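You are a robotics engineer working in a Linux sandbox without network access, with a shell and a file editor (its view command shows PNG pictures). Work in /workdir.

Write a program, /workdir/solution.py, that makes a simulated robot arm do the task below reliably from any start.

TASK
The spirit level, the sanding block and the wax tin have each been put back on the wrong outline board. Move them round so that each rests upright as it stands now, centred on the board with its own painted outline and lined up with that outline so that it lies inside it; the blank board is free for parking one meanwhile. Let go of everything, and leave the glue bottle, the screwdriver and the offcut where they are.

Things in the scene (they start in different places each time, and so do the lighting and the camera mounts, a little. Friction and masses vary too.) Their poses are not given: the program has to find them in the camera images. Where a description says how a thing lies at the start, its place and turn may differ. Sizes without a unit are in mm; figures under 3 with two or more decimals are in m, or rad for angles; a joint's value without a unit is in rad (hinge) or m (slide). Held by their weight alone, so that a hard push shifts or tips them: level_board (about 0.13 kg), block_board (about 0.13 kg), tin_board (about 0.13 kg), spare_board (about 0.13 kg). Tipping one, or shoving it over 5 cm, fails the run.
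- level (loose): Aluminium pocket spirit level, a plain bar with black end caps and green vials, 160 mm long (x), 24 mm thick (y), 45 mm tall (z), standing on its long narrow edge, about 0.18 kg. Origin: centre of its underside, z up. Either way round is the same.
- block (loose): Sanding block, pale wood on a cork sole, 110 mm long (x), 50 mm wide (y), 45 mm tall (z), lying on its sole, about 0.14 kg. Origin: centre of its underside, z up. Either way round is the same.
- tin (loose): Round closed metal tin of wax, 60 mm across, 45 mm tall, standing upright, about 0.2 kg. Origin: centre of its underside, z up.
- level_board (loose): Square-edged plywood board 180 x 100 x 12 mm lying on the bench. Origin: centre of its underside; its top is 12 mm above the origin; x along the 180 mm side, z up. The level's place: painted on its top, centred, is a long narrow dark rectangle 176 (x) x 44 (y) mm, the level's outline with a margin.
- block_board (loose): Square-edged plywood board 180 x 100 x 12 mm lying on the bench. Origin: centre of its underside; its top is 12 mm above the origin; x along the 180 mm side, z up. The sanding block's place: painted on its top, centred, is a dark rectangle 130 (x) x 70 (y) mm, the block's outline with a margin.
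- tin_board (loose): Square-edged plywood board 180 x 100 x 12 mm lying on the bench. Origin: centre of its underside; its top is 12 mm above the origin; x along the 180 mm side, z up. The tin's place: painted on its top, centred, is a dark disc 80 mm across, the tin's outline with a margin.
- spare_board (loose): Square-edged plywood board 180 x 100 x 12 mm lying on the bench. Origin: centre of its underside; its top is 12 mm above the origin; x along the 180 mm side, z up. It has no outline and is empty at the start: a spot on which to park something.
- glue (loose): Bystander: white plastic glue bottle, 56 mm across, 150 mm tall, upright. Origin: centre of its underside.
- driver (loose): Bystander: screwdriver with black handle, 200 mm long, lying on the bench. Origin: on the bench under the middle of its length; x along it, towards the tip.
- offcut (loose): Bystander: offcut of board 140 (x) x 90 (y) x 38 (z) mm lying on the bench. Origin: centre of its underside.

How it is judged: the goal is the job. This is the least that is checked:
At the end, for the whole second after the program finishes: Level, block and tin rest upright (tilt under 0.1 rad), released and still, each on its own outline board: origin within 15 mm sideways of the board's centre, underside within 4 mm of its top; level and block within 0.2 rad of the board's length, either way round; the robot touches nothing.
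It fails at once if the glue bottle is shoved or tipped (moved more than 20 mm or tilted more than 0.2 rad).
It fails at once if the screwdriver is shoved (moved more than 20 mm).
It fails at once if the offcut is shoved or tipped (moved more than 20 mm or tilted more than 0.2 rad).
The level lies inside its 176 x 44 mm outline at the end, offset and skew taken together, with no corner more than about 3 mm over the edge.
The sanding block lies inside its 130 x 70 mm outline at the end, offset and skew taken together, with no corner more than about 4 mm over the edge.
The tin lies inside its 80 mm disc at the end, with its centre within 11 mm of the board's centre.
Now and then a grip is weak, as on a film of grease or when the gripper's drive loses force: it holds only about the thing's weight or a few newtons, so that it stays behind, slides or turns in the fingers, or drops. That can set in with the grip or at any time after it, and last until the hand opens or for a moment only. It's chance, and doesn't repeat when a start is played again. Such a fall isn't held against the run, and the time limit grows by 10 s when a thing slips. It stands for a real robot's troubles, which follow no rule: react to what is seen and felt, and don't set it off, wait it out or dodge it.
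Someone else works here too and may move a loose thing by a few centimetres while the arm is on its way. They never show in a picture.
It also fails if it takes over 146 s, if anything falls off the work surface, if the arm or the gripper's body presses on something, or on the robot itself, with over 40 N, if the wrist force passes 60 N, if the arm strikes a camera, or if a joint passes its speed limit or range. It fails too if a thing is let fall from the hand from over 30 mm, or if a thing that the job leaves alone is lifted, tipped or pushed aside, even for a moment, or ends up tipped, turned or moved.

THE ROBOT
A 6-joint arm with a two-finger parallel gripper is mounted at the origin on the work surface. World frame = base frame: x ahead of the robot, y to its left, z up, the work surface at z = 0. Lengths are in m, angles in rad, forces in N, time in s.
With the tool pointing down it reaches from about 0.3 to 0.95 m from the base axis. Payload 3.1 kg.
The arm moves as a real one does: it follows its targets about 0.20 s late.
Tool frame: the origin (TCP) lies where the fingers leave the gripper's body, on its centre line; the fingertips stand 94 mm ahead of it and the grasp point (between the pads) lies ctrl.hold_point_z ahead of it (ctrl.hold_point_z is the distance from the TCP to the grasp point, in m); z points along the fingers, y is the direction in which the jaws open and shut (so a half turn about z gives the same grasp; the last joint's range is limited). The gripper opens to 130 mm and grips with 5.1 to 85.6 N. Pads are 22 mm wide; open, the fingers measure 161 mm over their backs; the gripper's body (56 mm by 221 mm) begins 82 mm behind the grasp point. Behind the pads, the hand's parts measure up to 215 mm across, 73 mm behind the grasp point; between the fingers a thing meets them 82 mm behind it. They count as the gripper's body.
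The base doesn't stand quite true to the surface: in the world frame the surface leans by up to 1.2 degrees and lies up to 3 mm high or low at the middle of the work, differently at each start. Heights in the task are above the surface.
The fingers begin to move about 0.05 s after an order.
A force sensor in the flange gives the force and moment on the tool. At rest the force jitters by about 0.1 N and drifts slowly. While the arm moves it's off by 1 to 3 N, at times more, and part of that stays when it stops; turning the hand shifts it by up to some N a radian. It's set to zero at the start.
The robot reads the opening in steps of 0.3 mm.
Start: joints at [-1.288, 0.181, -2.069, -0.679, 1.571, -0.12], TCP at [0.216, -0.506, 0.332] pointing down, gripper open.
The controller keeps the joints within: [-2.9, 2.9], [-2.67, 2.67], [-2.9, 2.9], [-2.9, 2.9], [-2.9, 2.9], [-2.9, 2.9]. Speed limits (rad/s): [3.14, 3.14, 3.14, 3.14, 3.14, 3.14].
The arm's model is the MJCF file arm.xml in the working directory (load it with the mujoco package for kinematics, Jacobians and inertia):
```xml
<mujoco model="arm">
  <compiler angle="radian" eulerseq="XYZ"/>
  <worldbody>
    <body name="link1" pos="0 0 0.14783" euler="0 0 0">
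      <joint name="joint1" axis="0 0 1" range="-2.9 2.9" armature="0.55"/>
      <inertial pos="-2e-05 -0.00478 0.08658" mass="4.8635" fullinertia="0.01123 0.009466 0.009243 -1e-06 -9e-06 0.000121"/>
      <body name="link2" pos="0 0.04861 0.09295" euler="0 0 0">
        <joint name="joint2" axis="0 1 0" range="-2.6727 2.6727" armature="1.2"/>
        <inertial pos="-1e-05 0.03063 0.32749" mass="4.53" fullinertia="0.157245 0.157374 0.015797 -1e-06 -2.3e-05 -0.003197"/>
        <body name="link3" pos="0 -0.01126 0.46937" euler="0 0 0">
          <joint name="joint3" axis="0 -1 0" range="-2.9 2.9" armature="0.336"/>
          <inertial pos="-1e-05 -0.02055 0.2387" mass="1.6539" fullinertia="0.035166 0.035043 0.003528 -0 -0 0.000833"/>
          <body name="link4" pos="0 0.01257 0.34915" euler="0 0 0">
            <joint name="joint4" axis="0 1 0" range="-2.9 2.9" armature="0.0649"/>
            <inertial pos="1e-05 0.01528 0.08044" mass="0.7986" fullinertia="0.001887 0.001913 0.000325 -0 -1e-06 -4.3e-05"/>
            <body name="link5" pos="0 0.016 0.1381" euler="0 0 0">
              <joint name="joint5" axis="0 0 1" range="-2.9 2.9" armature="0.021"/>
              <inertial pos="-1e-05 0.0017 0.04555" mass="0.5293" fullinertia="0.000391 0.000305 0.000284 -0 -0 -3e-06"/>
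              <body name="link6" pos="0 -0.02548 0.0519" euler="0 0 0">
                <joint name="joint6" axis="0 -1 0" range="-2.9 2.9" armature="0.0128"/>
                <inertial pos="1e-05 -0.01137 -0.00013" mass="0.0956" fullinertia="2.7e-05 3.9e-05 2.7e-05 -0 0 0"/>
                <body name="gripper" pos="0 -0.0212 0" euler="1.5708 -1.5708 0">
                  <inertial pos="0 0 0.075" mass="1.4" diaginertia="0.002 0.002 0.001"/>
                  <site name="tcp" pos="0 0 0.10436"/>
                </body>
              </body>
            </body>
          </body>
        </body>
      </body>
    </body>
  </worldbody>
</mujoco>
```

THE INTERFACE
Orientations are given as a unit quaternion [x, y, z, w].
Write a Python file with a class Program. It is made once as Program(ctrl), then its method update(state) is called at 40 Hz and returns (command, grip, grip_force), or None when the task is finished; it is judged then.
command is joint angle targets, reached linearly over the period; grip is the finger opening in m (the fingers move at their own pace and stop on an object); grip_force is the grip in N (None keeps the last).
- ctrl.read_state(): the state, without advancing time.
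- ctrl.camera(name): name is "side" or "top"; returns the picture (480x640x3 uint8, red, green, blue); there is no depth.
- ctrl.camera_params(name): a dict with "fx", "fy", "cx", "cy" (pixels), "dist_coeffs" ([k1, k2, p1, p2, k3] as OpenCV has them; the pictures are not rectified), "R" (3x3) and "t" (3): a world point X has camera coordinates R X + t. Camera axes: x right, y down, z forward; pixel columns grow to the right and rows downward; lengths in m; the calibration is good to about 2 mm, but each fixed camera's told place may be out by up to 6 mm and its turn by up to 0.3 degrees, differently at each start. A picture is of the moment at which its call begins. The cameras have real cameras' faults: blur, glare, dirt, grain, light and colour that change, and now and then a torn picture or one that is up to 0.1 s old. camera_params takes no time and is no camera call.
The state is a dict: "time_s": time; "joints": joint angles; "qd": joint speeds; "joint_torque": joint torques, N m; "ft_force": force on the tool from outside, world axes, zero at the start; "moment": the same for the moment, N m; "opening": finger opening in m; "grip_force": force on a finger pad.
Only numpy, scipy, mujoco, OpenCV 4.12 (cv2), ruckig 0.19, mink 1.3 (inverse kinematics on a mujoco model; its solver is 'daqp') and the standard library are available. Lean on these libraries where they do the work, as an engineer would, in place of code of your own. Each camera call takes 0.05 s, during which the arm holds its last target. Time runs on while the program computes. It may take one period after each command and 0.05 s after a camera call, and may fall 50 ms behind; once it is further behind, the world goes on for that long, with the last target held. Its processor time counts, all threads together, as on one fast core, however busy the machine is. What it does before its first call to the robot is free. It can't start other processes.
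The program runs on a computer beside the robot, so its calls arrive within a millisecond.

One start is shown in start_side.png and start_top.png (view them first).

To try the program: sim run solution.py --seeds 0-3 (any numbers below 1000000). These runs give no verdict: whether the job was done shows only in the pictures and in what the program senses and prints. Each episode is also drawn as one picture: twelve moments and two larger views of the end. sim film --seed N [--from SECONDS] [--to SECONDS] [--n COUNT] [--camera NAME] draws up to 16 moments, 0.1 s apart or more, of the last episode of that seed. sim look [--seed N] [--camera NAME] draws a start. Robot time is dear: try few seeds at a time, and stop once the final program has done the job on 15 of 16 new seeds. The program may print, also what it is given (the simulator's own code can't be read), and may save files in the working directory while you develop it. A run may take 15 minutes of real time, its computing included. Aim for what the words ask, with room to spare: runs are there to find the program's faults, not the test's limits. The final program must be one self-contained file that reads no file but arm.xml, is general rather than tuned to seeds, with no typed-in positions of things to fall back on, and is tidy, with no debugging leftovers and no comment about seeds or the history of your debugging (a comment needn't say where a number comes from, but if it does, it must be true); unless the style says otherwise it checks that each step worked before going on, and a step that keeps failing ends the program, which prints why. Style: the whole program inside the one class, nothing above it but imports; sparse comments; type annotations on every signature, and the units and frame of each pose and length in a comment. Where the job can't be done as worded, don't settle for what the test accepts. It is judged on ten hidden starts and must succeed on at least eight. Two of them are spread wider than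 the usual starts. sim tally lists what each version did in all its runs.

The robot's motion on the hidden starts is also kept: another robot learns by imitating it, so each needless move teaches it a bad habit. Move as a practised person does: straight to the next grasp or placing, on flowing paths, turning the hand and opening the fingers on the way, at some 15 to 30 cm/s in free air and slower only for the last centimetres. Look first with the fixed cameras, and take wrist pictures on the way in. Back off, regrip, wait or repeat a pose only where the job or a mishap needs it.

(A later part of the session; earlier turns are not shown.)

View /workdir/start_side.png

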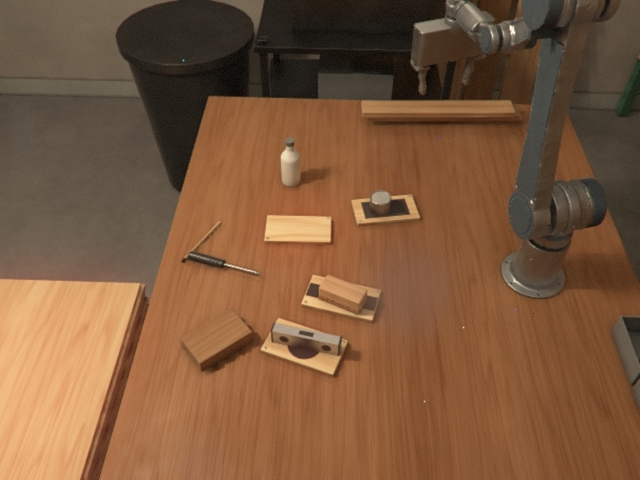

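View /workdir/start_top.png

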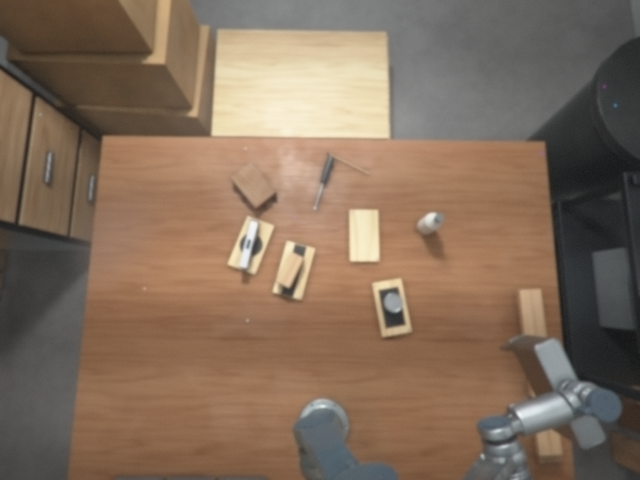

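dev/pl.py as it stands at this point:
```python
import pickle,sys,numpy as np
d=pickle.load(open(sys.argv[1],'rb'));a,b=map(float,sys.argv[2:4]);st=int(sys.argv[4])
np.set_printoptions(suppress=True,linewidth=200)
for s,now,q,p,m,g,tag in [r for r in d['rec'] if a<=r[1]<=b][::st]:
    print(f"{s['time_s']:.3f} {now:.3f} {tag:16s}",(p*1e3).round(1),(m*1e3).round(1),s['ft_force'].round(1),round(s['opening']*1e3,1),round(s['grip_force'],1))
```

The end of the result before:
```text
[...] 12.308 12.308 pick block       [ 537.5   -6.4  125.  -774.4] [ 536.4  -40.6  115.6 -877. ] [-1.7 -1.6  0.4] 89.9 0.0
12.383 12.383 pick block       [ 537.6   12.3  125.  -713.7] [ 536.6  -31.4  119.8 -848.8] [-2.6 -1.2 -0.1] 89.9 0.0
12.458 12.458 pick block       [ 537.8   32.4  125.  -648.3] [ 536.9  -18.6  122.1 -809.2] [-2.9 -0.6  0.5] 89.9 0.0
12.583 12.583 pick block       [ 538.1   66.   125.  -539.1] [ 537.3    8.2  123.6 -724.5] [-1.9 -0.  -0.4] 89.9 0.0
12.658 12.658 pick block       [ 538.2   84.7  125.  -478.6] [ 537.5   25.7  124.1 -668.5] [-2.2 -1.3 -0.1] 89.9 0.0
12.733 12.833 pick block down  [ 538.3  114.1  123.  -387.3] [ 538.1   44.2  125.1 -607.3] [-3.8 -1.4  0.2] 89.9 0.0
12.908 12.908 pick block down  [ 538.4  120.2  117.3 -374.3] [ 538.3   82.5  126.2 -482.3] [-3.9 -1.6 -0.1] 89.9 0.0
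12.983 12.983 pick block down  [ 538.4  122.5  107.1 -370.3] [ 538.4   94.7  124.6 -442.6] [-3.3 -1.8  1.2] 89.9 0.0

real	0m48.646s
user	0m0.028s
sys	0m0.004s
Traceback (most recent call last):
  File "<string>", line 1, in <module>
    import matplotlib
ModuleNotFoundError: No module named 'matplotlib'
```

```bash
cd /workdir; cat > dev/ex.py <<'E'
import sys,pickle,cv2,numpy as np
sys.path.insert(0,'dev')
from exp import Program
import mujoco
class C:
    hold_point_z=.0821
    def __init__(s,d): s.d=d
    def camera_params(s,n): return s.d['told'][n]
d=pickle.load(open(sys.argv[1],'rb'));p=Program(C(d));p.setup(d['rec'][0][0]);p.mounts={c:p.mount(c,d['calib']) for c in p.CAMERAS}
tiles={'side':[],'top':[]}
P=d['pics']
for i,(c,s,tag,im) in enumerate(P):
    if tag=='close' or ('pick' in tag and 'down' in tag):
        g=p.grasp_pose(s['joints']); u=p.project(c,g[:3]*[1,1,0]+[0,0,.06]).astype(int)
        h=60
        t=cv2.resize(cv2.getRectSubPix(im,(2*h,2*h),tuple(map(float,u)))[...,::-1],None,fx=3.5,fy=3.5,interpolation=cv2.INTER_CUBIC)
        cv2.putText(t,f'{tag} {s["time_s"]:.1f}',(5,15),0,.5,(0,255,255)); tiles[c].append(t)
cv2.imwrite('pics/x.png',np.vstack([np.hstack(tiles[c][k:k+4]) for c in tiles for k in (0,4)]))
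for f in ('e0','e1','e2'):
  d=pickle.load(open(f'data/{f}.pkl','rb'));R=d['rec']
  for a,b in zip(R,R[1:]):
    if a[6]!=b[6] and b[6] in('hold',) or (a[6]=='close' and b[6]!='close') or (b[6]=='touch'and a[6]!='touch'): print(f,round(a[1],1),a[6],(a[4]*1e3).round(1),round(a[0]['opening']*1e3,1),a[0]['grip_force'],round(1e3*(d['calib'][14]+d['calib'][12]*(a[4][0]-.55)+d['calib'][13]*a[4][1]),1))
E
python dev/ex.py data/e1.pkl
```

View /workdir/pics/x.png

View /workdir/pics/film_21_2.png

```text
e0 6.4 close [ 598.5  291.2   41.6 -899.6] 59.7 24.987984001636505 3.5
e0 9.3 place tin down [ 537.5  -45.    49.8 -897.3] 59.7 24.98787760734558 -0.5
e0 10.2 touch [ 537.2  -44.9   38.  -899.7] 59.7 24.987851679325104 -0.5
e0 15.0 close [ 538.6  122.4   39.6 -354.2] 50.0 24.897154569625854 1.5
e0 17.3 place block down [588.2 287.5  53.3 160.1] 50.0 24.88932877779007 3.5
e0 18.2 touch [588.1 287.3  41.5 160.8] 50.0 24.88357275724411 3.5
e0 24.5 close [ 575.8 -285.4   34.7 -498.6] 24.0 24.85766977071762 -3.4
e0 27.7 place level down [ 533.8  121.5   51.3 -339.6] 24.0 24.851888716220856 1.5
e0 28.7 touch [ 533.7  120.2   39.3 -339.7] 24.0 24.85242784023285 1.5
e0 33.4 close [ 537.3  -44.9   37.6 -899.5] 59.9 7.150252237915993 -0.5
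e0 36.0 place tin down [ 578.7 -281.6   46.5 -897.5] 59.7 24.995023906230927 -3.4
e0 36.7 touch [ 577.9 -282.4   37.8 -899.8] 59.7 24.99496042728424 -3.4
e1 5.2 close [ 521.1  -50.1   38.6 -896.5] 59.7 24.992171823978424 0.5
e1 7.5 place tin down [ 353.4 -222.7   51.7 -897.2] 59.7 24.98187482357025 1.8
e1 8.3 touch [ 353.2 -222.7   41.8 -899.9] 59.7 24.98183101415634 1.8
e1 14.6 close [561.2 346.1  37.8 507.5] 50.0 24.89986538887024 -0.3
e1 17.8 place block down [508.9 -55.5  50.5 -58.3] 50.0 24.900658428668976 0.6
e1 18.6 touch [508.9 -53.6  39.5 -56.1] 50.0 24.90094631910324 0.6
e1 23.5 close [626.1 150.4  37.7 -58.9] 23.8 24.999913573265076 -0.4
e1 26.0 place level down [558.4 351.6  49.5 314.7] 23.8 25.0000262260437 -0.3
e1 26.6 touch [557.9 351.4  41.8 315.7] 23.8 24.999786615371704 -0.3
e1 32.9 close [ 353.2 -222.8   39.8 -900.1] 59.7 24.98892456293106 1.8
e1 36.0 place tin down [ 629.8  157.3   49.4 -899.3] 59.7 24.97936338186264 -0.4
e1 37.1 touch [ 630.   156.6   35.  -900.3] 59.7 25.001125931739807 -0.4
e2 5.3 close [ 665.1 -130.4   35.6 -899.6] 59.7 24.90909168496728 -2.4
e2 8.8 place tin down [ 481.3  387.    56.  -899.8] 59.7 24.931575693190098 6.0
e2 9.9 touch [ 481.2  386.6   42.3 -900. ] 59.7 24.895854089409113 6.0
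e2 15.3 close [ 527.4   50.1   38.5 -436.7] 50.0 24.81736868619919 0.4
e2 17.7 place block down [ 642.6 -127.7   47.4 -308.6] 50.0 24.83838200569153 -2.4
e2 18.6 touch [ 642.6 -128.3   36.5 -309.4] 50.0 24.81769949197769 -2.4
e2 23.5 close [ 518.2 -338.5   32.3 -246. ] 24.0 24.71934199333191 -6.0
e2 26.7 place level down [ 527.2   46.1   50.1 -284.3] 24.0 24.70298409461975 0.4
e2 27.7 touch [ 527.3   45.1   37.8 -285.5] 24.0 24.70991402864456 0.3
e2 33.1 close [ 481.   386.5   44.1 -899.4] 59.7 24.974487125873566 6.0
e2 37.4 place tin down [ 522.7 -327.4   43.9 -897.9] 59.7 24.974381625652313 -5.8
e2 38.2 touch [ 521.9 -327.7   34.6 -900. ] 59.7 24.974268078804016 -5.8
```

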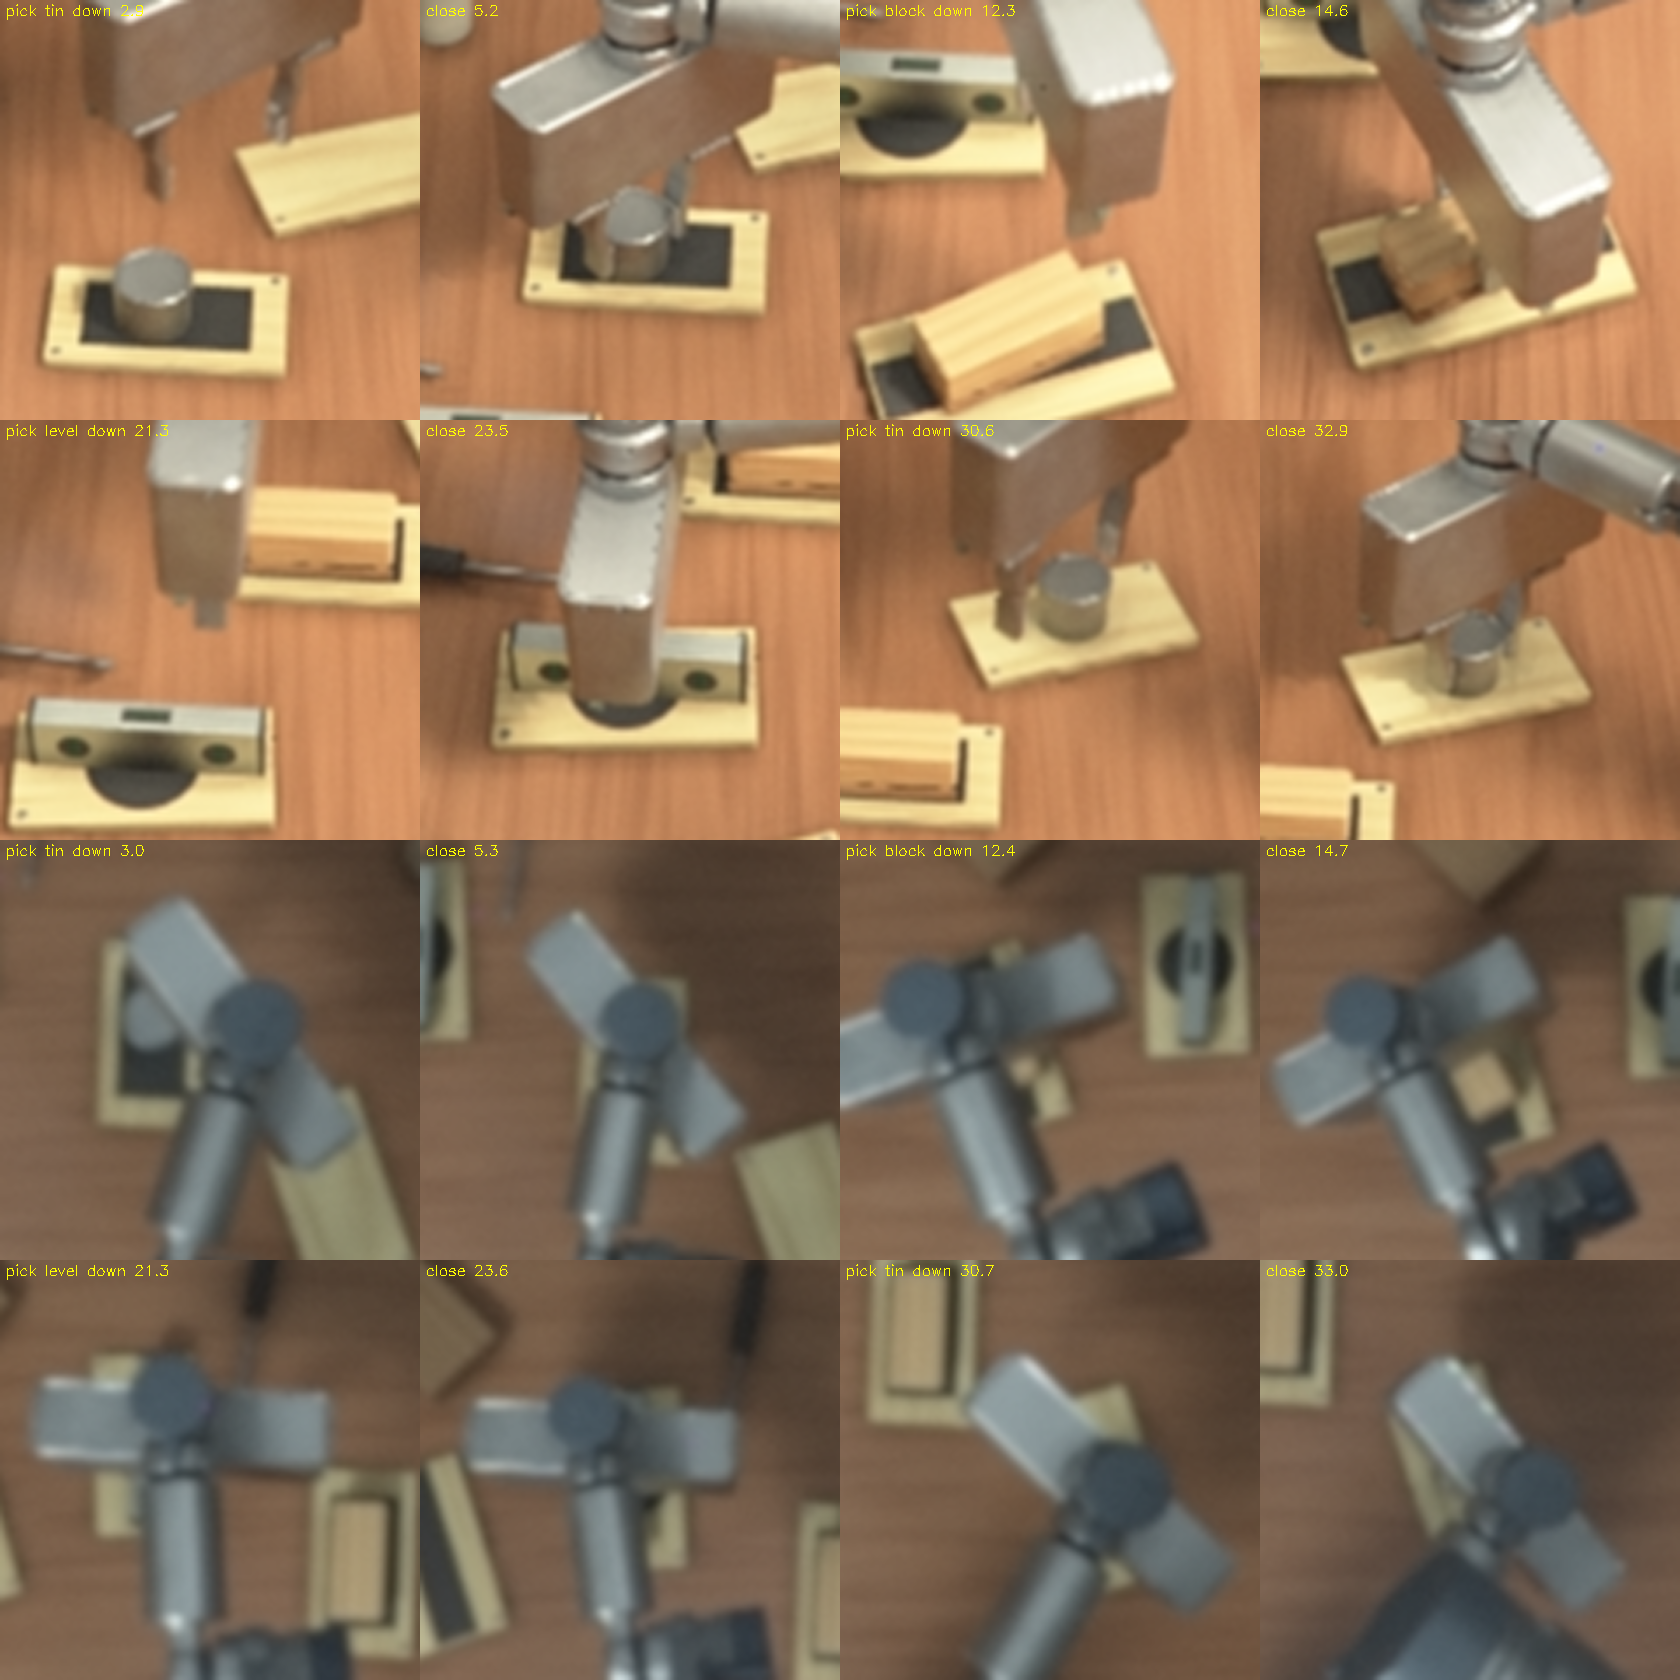

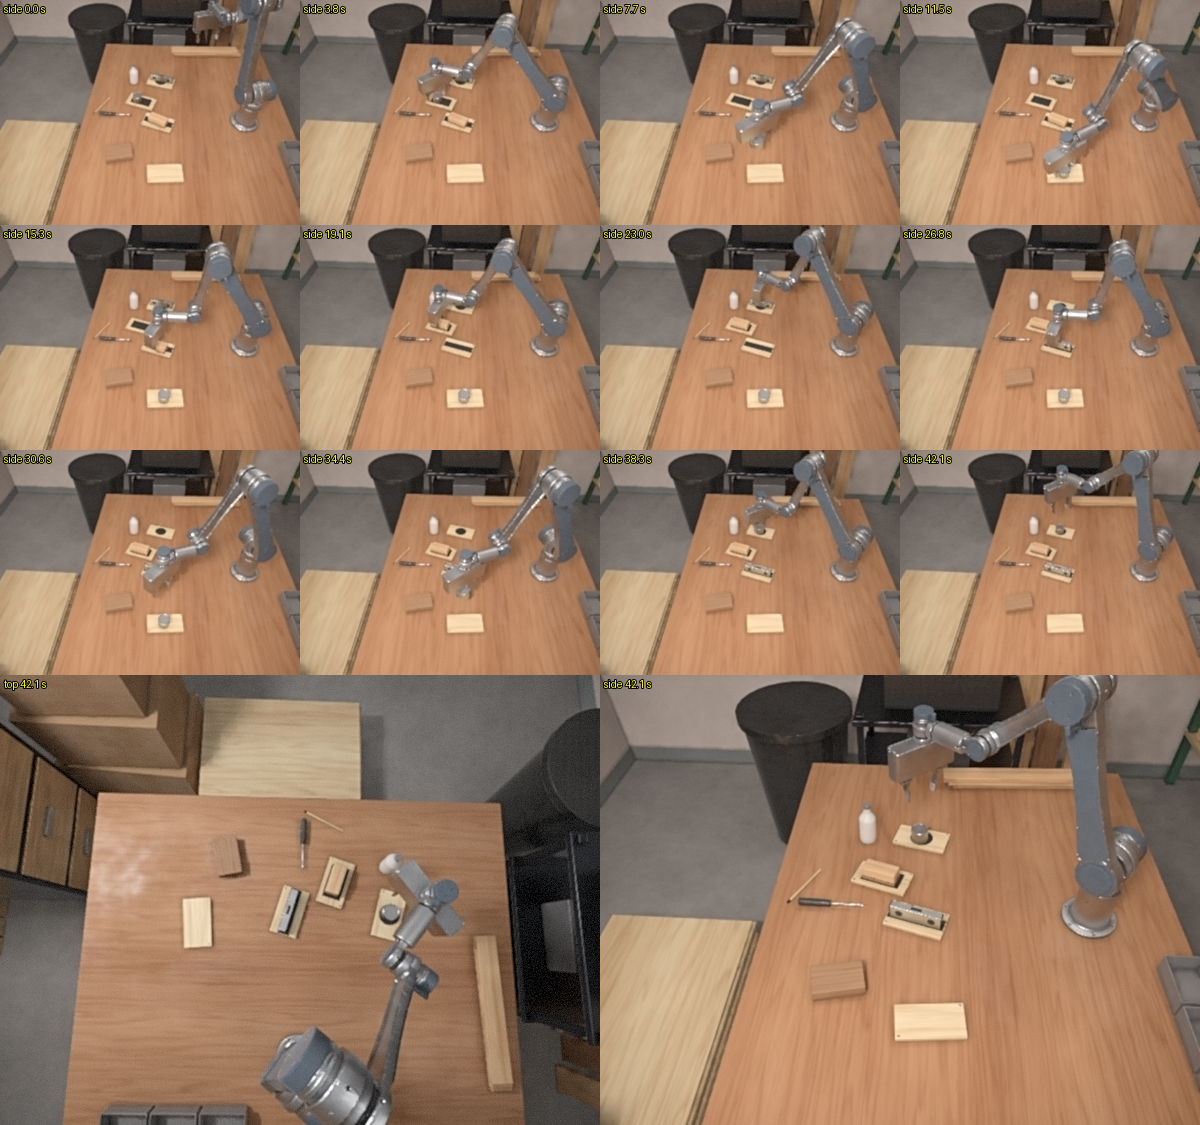

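```bash
cd /workdir; python dev/pl.py data/e0.pkl 32.4 37.2 3 | cut -c1-12,30-; python - <<'E'
import pickle,numpy as np
for f in('e0','e1','e2'):
  R=pickle.load(open(f'/workdir/data/{f}.pkl','rb'))['rec']
  for r in R[::40]:
    if 'place' in r[6]: print(f,round(r[1],1),r[6],r[0]['moment'].round(3),r[0]['ft_force'].round(1))
E
```

```text
32.408 32.40  [ 537.2  -45.1   37.5 -900. ] [ 537.4  -44.8   38.1 -899.7] [-1.7  1.2  0.5] 99.9 0.0
32.483 32.48  [ 537.2  -45.1   37.5 -900. ] [ 537.3  -45.    37.9 -899.9] [-1.8  0.4  0.2] 99.9 0.0
32.558 32.55  [ 537.2  -45.1   37.5 -900. ] [ 537.3  -44.8   37.7 -899.7] [-1.5  0.1  0.1] 99.9 0.0
32.633 32.63  [ 537.2  -45.1   37.5 -900. ] [ 537.3  -44.8   37.7 -899.5] [-1.3 -0.2 -0. ] 87.8 0.0
32.708 32.70  [ 537.2  -45.1   37.5 -900. ] [ 537.3  -44.8   37.6 -899.7] [-1.6  0.  -0.1] 67.5 0.0
32.783 32.78  [ 537.2  -45.1   37.5 -900. ] [ 537.3  -44.8   37.6 -899.5] [-2.1 -0.1  1.1] 59.7 25.0
32.858 32.85  [ 537.2  -45.1   37.5 -900. ] [ 537.3  -44.8   37.6 -899.4] [-2.2  0.3  1.1] 59.7 25.0
32.933 32.93  [ 537.2  -45.1   37.5 -900. ] [ 537.3  -44.8   37.6 -899.4] [-1.7 -0.   1.2] 59.7 11.5
33.008 33.00  [ 537.2  -45.1   37.5 -900. ] [ 537.3  -44.8   37.6 -899.4] [-2.4  0.2  0.9] 59.9 7.3
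33.083 33.08  [ 537.2  -45.1   37.5 -900. ] [ 537.3  -44.8   37.6 -899.5] [-1.9  0.2  1.1] 59.9 7.2
33.158 33.15  [ 537.2  -45.1   37.5 -900. ] [ 537.3  -44.8   37.6 -899.4] [-1.8  0.6  0.9] 59.9 7.2
33.233 33.23  [ 537.2  -45.1   37.5 -900. ] [ 537.3  -44.8   37.6 -899.4] [-1.8  0.4  1.4] 59.9 7.2
33.308 33.30  [ 537.2  -45.1   37.5 -900. ] [ 537.3  -44.8   37.6 -899.4] [-1.7  0.6  0.9] 59.9 7.2
33.383 33.38  [ 537.2  -45.1   37.5 -900. ] [ 537.3  -44.9   37.6 -899.5] [-1.7  0.8  0.6] 59.9 7.2
33.558 33.55  [ 537.2  -45.1   42.8 -900. ] [ 537.3  -45.    37.6 -899.7] [-1.4  0.5  0.8] 59.9 7.2
33.633 33.63  [ 537.2  -45.1   51.6 -900. ] [ 537.2  -45.1   37.7 -899.9] [-1.2  0.6 -1.3] 59.9 7.1
33.708 33.70  [ 537.2  -45.1   64.4 -900. ] [ 536.3  -45.1   40.  -900.1] [-0.9  0.4 -1.7] 59.9 7.2
33.783 33.78  [ 537.2  -45.1   79.2 -900. ] [ 534.9  -44.9   45.3 -900.2] [-1.8 -0.2 -3.5] 59.7 25.0
33.858 33.85  [ 537.2  -45.1   94.1 -900. ] [ 534.7  -44.9   54.5 -900.2] [-1.3 -0.2 -2.7] 59.7 25.0
33.933 33.93  [ 537.2  -45.5  107.8 -900. ] [ 535.1  -45.    66.3 -900.2] [-1.3 -0.3 -3. ] 59.7 25.0
34.008 34.00  [ 537.7  -47.9  117.7 -900. ] [ 535.4  -45.    79.4 -900.2] [-1.5  0.2 -1.3] 59.7 25.0
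34.083 34.08  [ 538.7  -54.1  123.2 -900. ] [ 535.8  -45.5   92.4 -901. ] [-1.2  0.6 -1.2] 59.7 25.0
34.158 34.15  [ 540.5  -64.2  124.9 -900. ] [ 536.3  -47.3  103.6 -900.9] [-1.6  0.5 -0.8] 59.7 25.0
34.233 34.23  [ 542.9  -78.2  125.  -900. ] [ 537.   -51.4  111.8 -900.5] [-1.6  0.9 -1.6] 59.7 25.0
34.308 34.30  [ 545.9  -96.   125.  -900. ] [ 538.2  -58.6  117.  -899.9] [-2.   1.8 -2.3] 59.7 25.0
34.383 34.38  [ 549.3 -115.9  125.  -900. ] [ 540.4  -69.4  120.1 -899.3] [-2.7  1.2 -1.2] 59.7 25.0
34.458 34.50  [ 555.1 -149.6  125.  -900. ] [ 543.2  -83.6  122.6 -899.3] [-2.5  1.8 -1.9] 59.7 25.0
34.583 34.58  [ 558.6 -169.9  125.  -900. ] [ 548.3 -110.6  125.  -899.8] [-2.1  0.7 -2.5] 59.7 25.0
34.658 34.65  [ 562.1 -190.1  125.  -900. ] [ 551.7 -129.4  125.2 -899.1] [-2.5  1.7 -1.4] 59.7 25.0
34.733 34.73  [ 565.5 -210.4  125.  -900. ] [ 555.3 -149.6  125.4 -899. ] [-1.2  0.2 -1.3] 59.7 25.0
34.808 34.80  [ 569.  -230.3  125.  -900. ] [ 558.9 -170.1  125.5 -898.8] [-1.3  1.6 -1.6] 59.7 25.0
34.883 34.88  [ 572.  -248.3  125.  -900. ] [ 562.3 -190.4  125.5 -898.6] [-1.9  2.  -1.4] 59.7 25.0
35.058 35.05  [ 575.3 -275.5  121.6 -900. ] [ 568.1 -235.   125.6 -902.6] [-0.7 -1.8 -2.8] 59.7 25.0
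35.133 35.13  [ 575.6 -280.6  114.4 -900. ] [ 571.  -246.4  125.  -900.5] [-0.1  1.1 -1.8] 59.7 25.0
35.208 35.20  [ 575.9 -282.3  102.8 -900. ] [ 573.7 -258.3  123.  -898. ] [-1.1  0.2 -0.8] 59.7 25.0
35.283 35.28  [ 576.3 -282.4   88.3 -900. ] [ 573.6 -269.6  117.4 -901.1] [-2.3  0.4 -0.5] 59.7 25.0
35.358 35.35  [ 576.6 -282.4   73.4 -900. ] [ 573.7 -276.8  108.7 -901.9] [-1.3 -0.5 -0.3] 59.7 25.0
35.433 35.43  [ 576.9 -282.4   60.2 -900. ] [ 574.8 -280.1   97.7 -901.1] [-2.  -0.7 -1.9] 59.7 25.0
35.508 35.50  [ 577.2 -282.4   50.8 -900. ] [ 576.5 -282.7   86.  -900.7] [-1.4 -0.8 -0.4] 59.7 25.0
35.583 35.58  [ 577.5 -282.4   46.  -900. ] [ 577.1 -283.7   73.6 -900.5] [-0.9 -0.9 -1.8] 59.7 25.0
35.658 35.65  [ 577.9 -282.4   44.7 -900. ] [ 577.4 -283.6   62.7 -900.3] [-1.1  0.1 -2.5] 59.7 25.0
35.733 35.73  [ 577.9 -282.4   44.6 -900. ] [ 577.8 -283.1   54.9 -900.2] [-2.1  0.3 -1.9] 59.7 25.0
35.808 35.80  [ 577.9 -282.4   44.6 -900. ] [ 578.1 -282.6   50.2 -899.3] [-1.8  0.7 -2.3] 59.7 25.0
35.883 35.88  [ 577.9 -282.4   44.6 -900. ] [ 578.6 -281.8   47.8 -897.9] [-2.4 -0.6 -1.6] 59.7 25.0
35.958 35.95  [ 577.9 -282.4   44.6 -900. ] [ 578.7 -281.6   46.5 -897.5] [-1.9  0.  -1.3] 59.7 25.0
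36.033 36.03  [ 577.9 -282.4   44.2 -900. ] [ 578.4 -282.3   45.8 -898.5] [-1.7 -0.  -0.7] 59.7 25.0
36.108 36.10  [ 577.9 -282.4   43.1 -900. ] [ 578.4 -282.2   45.4 -898.7] [-1.6  0.1 -0.9] 59.7 25.0
36.183 36.18  [ 577.9 -282.4   42.  -900. ] [ 578.7 -281.6   44.9 -897.8] [-1.2  0.1 -1.1] 59.7 25.0
36.258 36.25  [ 577.9 -282.4   40.9 -900. ] [ 578.4 -281.9   44.  -898.5] [-1.9  0.  -1.8] 59.7 25.0
36.333 36.33  [ 577.9 -282.4   39.8 -900. ] [ 578.3 -281.9   43.  -898.7] [-1.6  0.4 -1.6] 59.7 25.0
36.408 36.40  [ 577.9 -282.4   38.6 -900. ] [ 578.2 -282.    41.9 -899. ] [-2.1  0.5 -2.2] 59.7 25.0
36.483 36.48  [ 577.9 -282.4   37.5 -900. ] [ 578.1 -282.1   40.8 -899.3] [-1.5  0.3 -1.8] 59.7 25.0
36.558 36.55  [ 577.9 -282.4   36.4 -900. ] [ 578.  -282.2   39.7 -899.6] [-1.2  0.2 -1.6] 59.7 25.0
36.633 36.63  [ 577.9 -282.4   35.3 -900. ] [ 578.  -282.3   38.5 -899.7] [-2.   0.6 -1.2] 59.7 25.0
36.708 36.70  [ 577.9 -282.4   34.1 -900. ] [ 578.  -282.4   37.5 -899.8] [-4.8  1.4  4.2] 59.7 25.0
36.783 36.78  [ 577.9 -282.4   34.  -900. ] [ 578.6 -282.8   37.4 -898.2] [-4.1  1.2  6.9] 59.7 25.0
36.858 36.85  [ 577.9 -282.4   35.8 -900. ] [ 579.1 -283.2   37.3 -898.4] [-5.   1.6 11.4] 59.7 25.0
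36.933 36.93  [ 577.9 -282.4   37.3 -900. ] [ 579.3 -283.2   37.3 -898.4] [-4.5  2.3 10.4] 59.7 25.0
37.008 37.00  [ 577.9 -282.4   37.5 -900. ] [ 579.3 -283.2   37.3 -898.4] [-4.3  2.  10.8] 59.7 25.0
37.083 37.08  [ 577.9 -282.4   37.5 -900. ] [ 579.3 -283.3   37.3 -898.4] [-4.4  1.6  9.9] 59.7 25.0
37.158 37.15  [ 577.9 -282.4   37.5 -900. ] [ 579.2 -283.2   37.4 -898.4] [-1.8  0.6  7.4] 59.7 25.0
e0 6.6 place tin [ 0.006  0.05  -0.   ] [-1.5 -0.  -0.2]
e0 7.6 place tin [ 0.106 -0.003  0.018] [-1.1  1.3 -2.5]
e0 8.8 place tin down [-0.027  0.068  0.011] [-0.3  0.3 -1.1]
e0 16.0 place block [-0.124  0.278  0.031] [-6.2 -2.3 -0.2]
e0 17.2 place block down [-0.078  0.206  0.049] [-6.2 -2.6 -1.2]
e0 25.5 place level [-0.134  0.098  0.01 ] [-3.  -2.9 -1.2]
e0 26.6 place level [-0.057  0.149  0.023] [-4.3 -1.  -1.3]
e0 27.7 place level down [-0.026  0.162  0.028] [-4.7 -0.6 -1.5]
e0 34.0 place tin [ 0.029  0.055 -0.001] [-1.6 -0.  -2.4]
e0 35.1 place tin down [0.063 0.106 0.019] [-1.1  0.6 -1.8]
e1 5.4 place tin [-0.02   0.003  0.023] [ 0.9  0.9 -0.4]
e1 6.5 place tin [ 0.014 -0.003  0.028] [ 1.5  1.1 -3.4]
e1 14.9 place block [0.02  0.016 0.102] [ 0.2  6.2 -2.4]
e1 16.0 place block [0.029 0.003 0.089] [ 0.7  4.7 -0.4]
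e1 17.1 place block down [-0.035 -0.005  0.08 ] [ 1.6  3.8 -0.1]
e1 24.4 place level [0.053 0.03  0.058] [ 2.   3.2 -2.1]
e1 25.5 place level down [0.053 0.016 0.082] [ 0.9  5.2 -2.7]
e1 33.9 place tin [-0.076  0.108  0.014] [-0.2 -0.4 -2.2]
e1 35.0 place tin [ 0.008 -0.011  0.002] [ 0.7 -0.3 -1.6]
e2 5.4 place tin [ 0.037  0.234 -0.017] [-0.2  0.4  1.9]
e2 6.5 place tin [-0.021 -0.088  0.007] [ 1.1  0.  -1.8]
e2 7.5 place tin [ 0.027 -0.033  0.001] [ 1.7 -0.3 -2.6]
e2 8.7 place tin down [0.013 0.021 0.007] [ 0.5  0.1 -2.3]
e2 16.0 place block [0.042 0.025 0.   ] [ 0.8  0.1 -1.1]
e2 17.1 place block down [-0.024 -0.032 -0.01 ] [ 0.2  1.7 -0.4]
e2 24.4 place level [-0.05  -0.033 -0.003] [-0.  -0.3 -1.5]
e2 25.5 place level [-0.033 -0.039 -0.019] [-1.2 -0.5 -2. ]
e2 26.6 place level down [ 0.022 -0.017 -0.014] [-0.2 -0.7 -2.5]
e2 33.9 place tin [0.071 0.099 0.01 ] [-1.8  0.7 -2.9]
e2 35.0 place tin [-0.015 -0.002 -0.007] [-1.5  0.7 -2.2]
e2 36.0 place tin [ 0.01  -0.008 -0.012] [ 0.2  0.6 -1.6]
e2 37.2 place tin down [ 0.193 -0.122  0.011] [ 1.5  1.7 -3.1]
```

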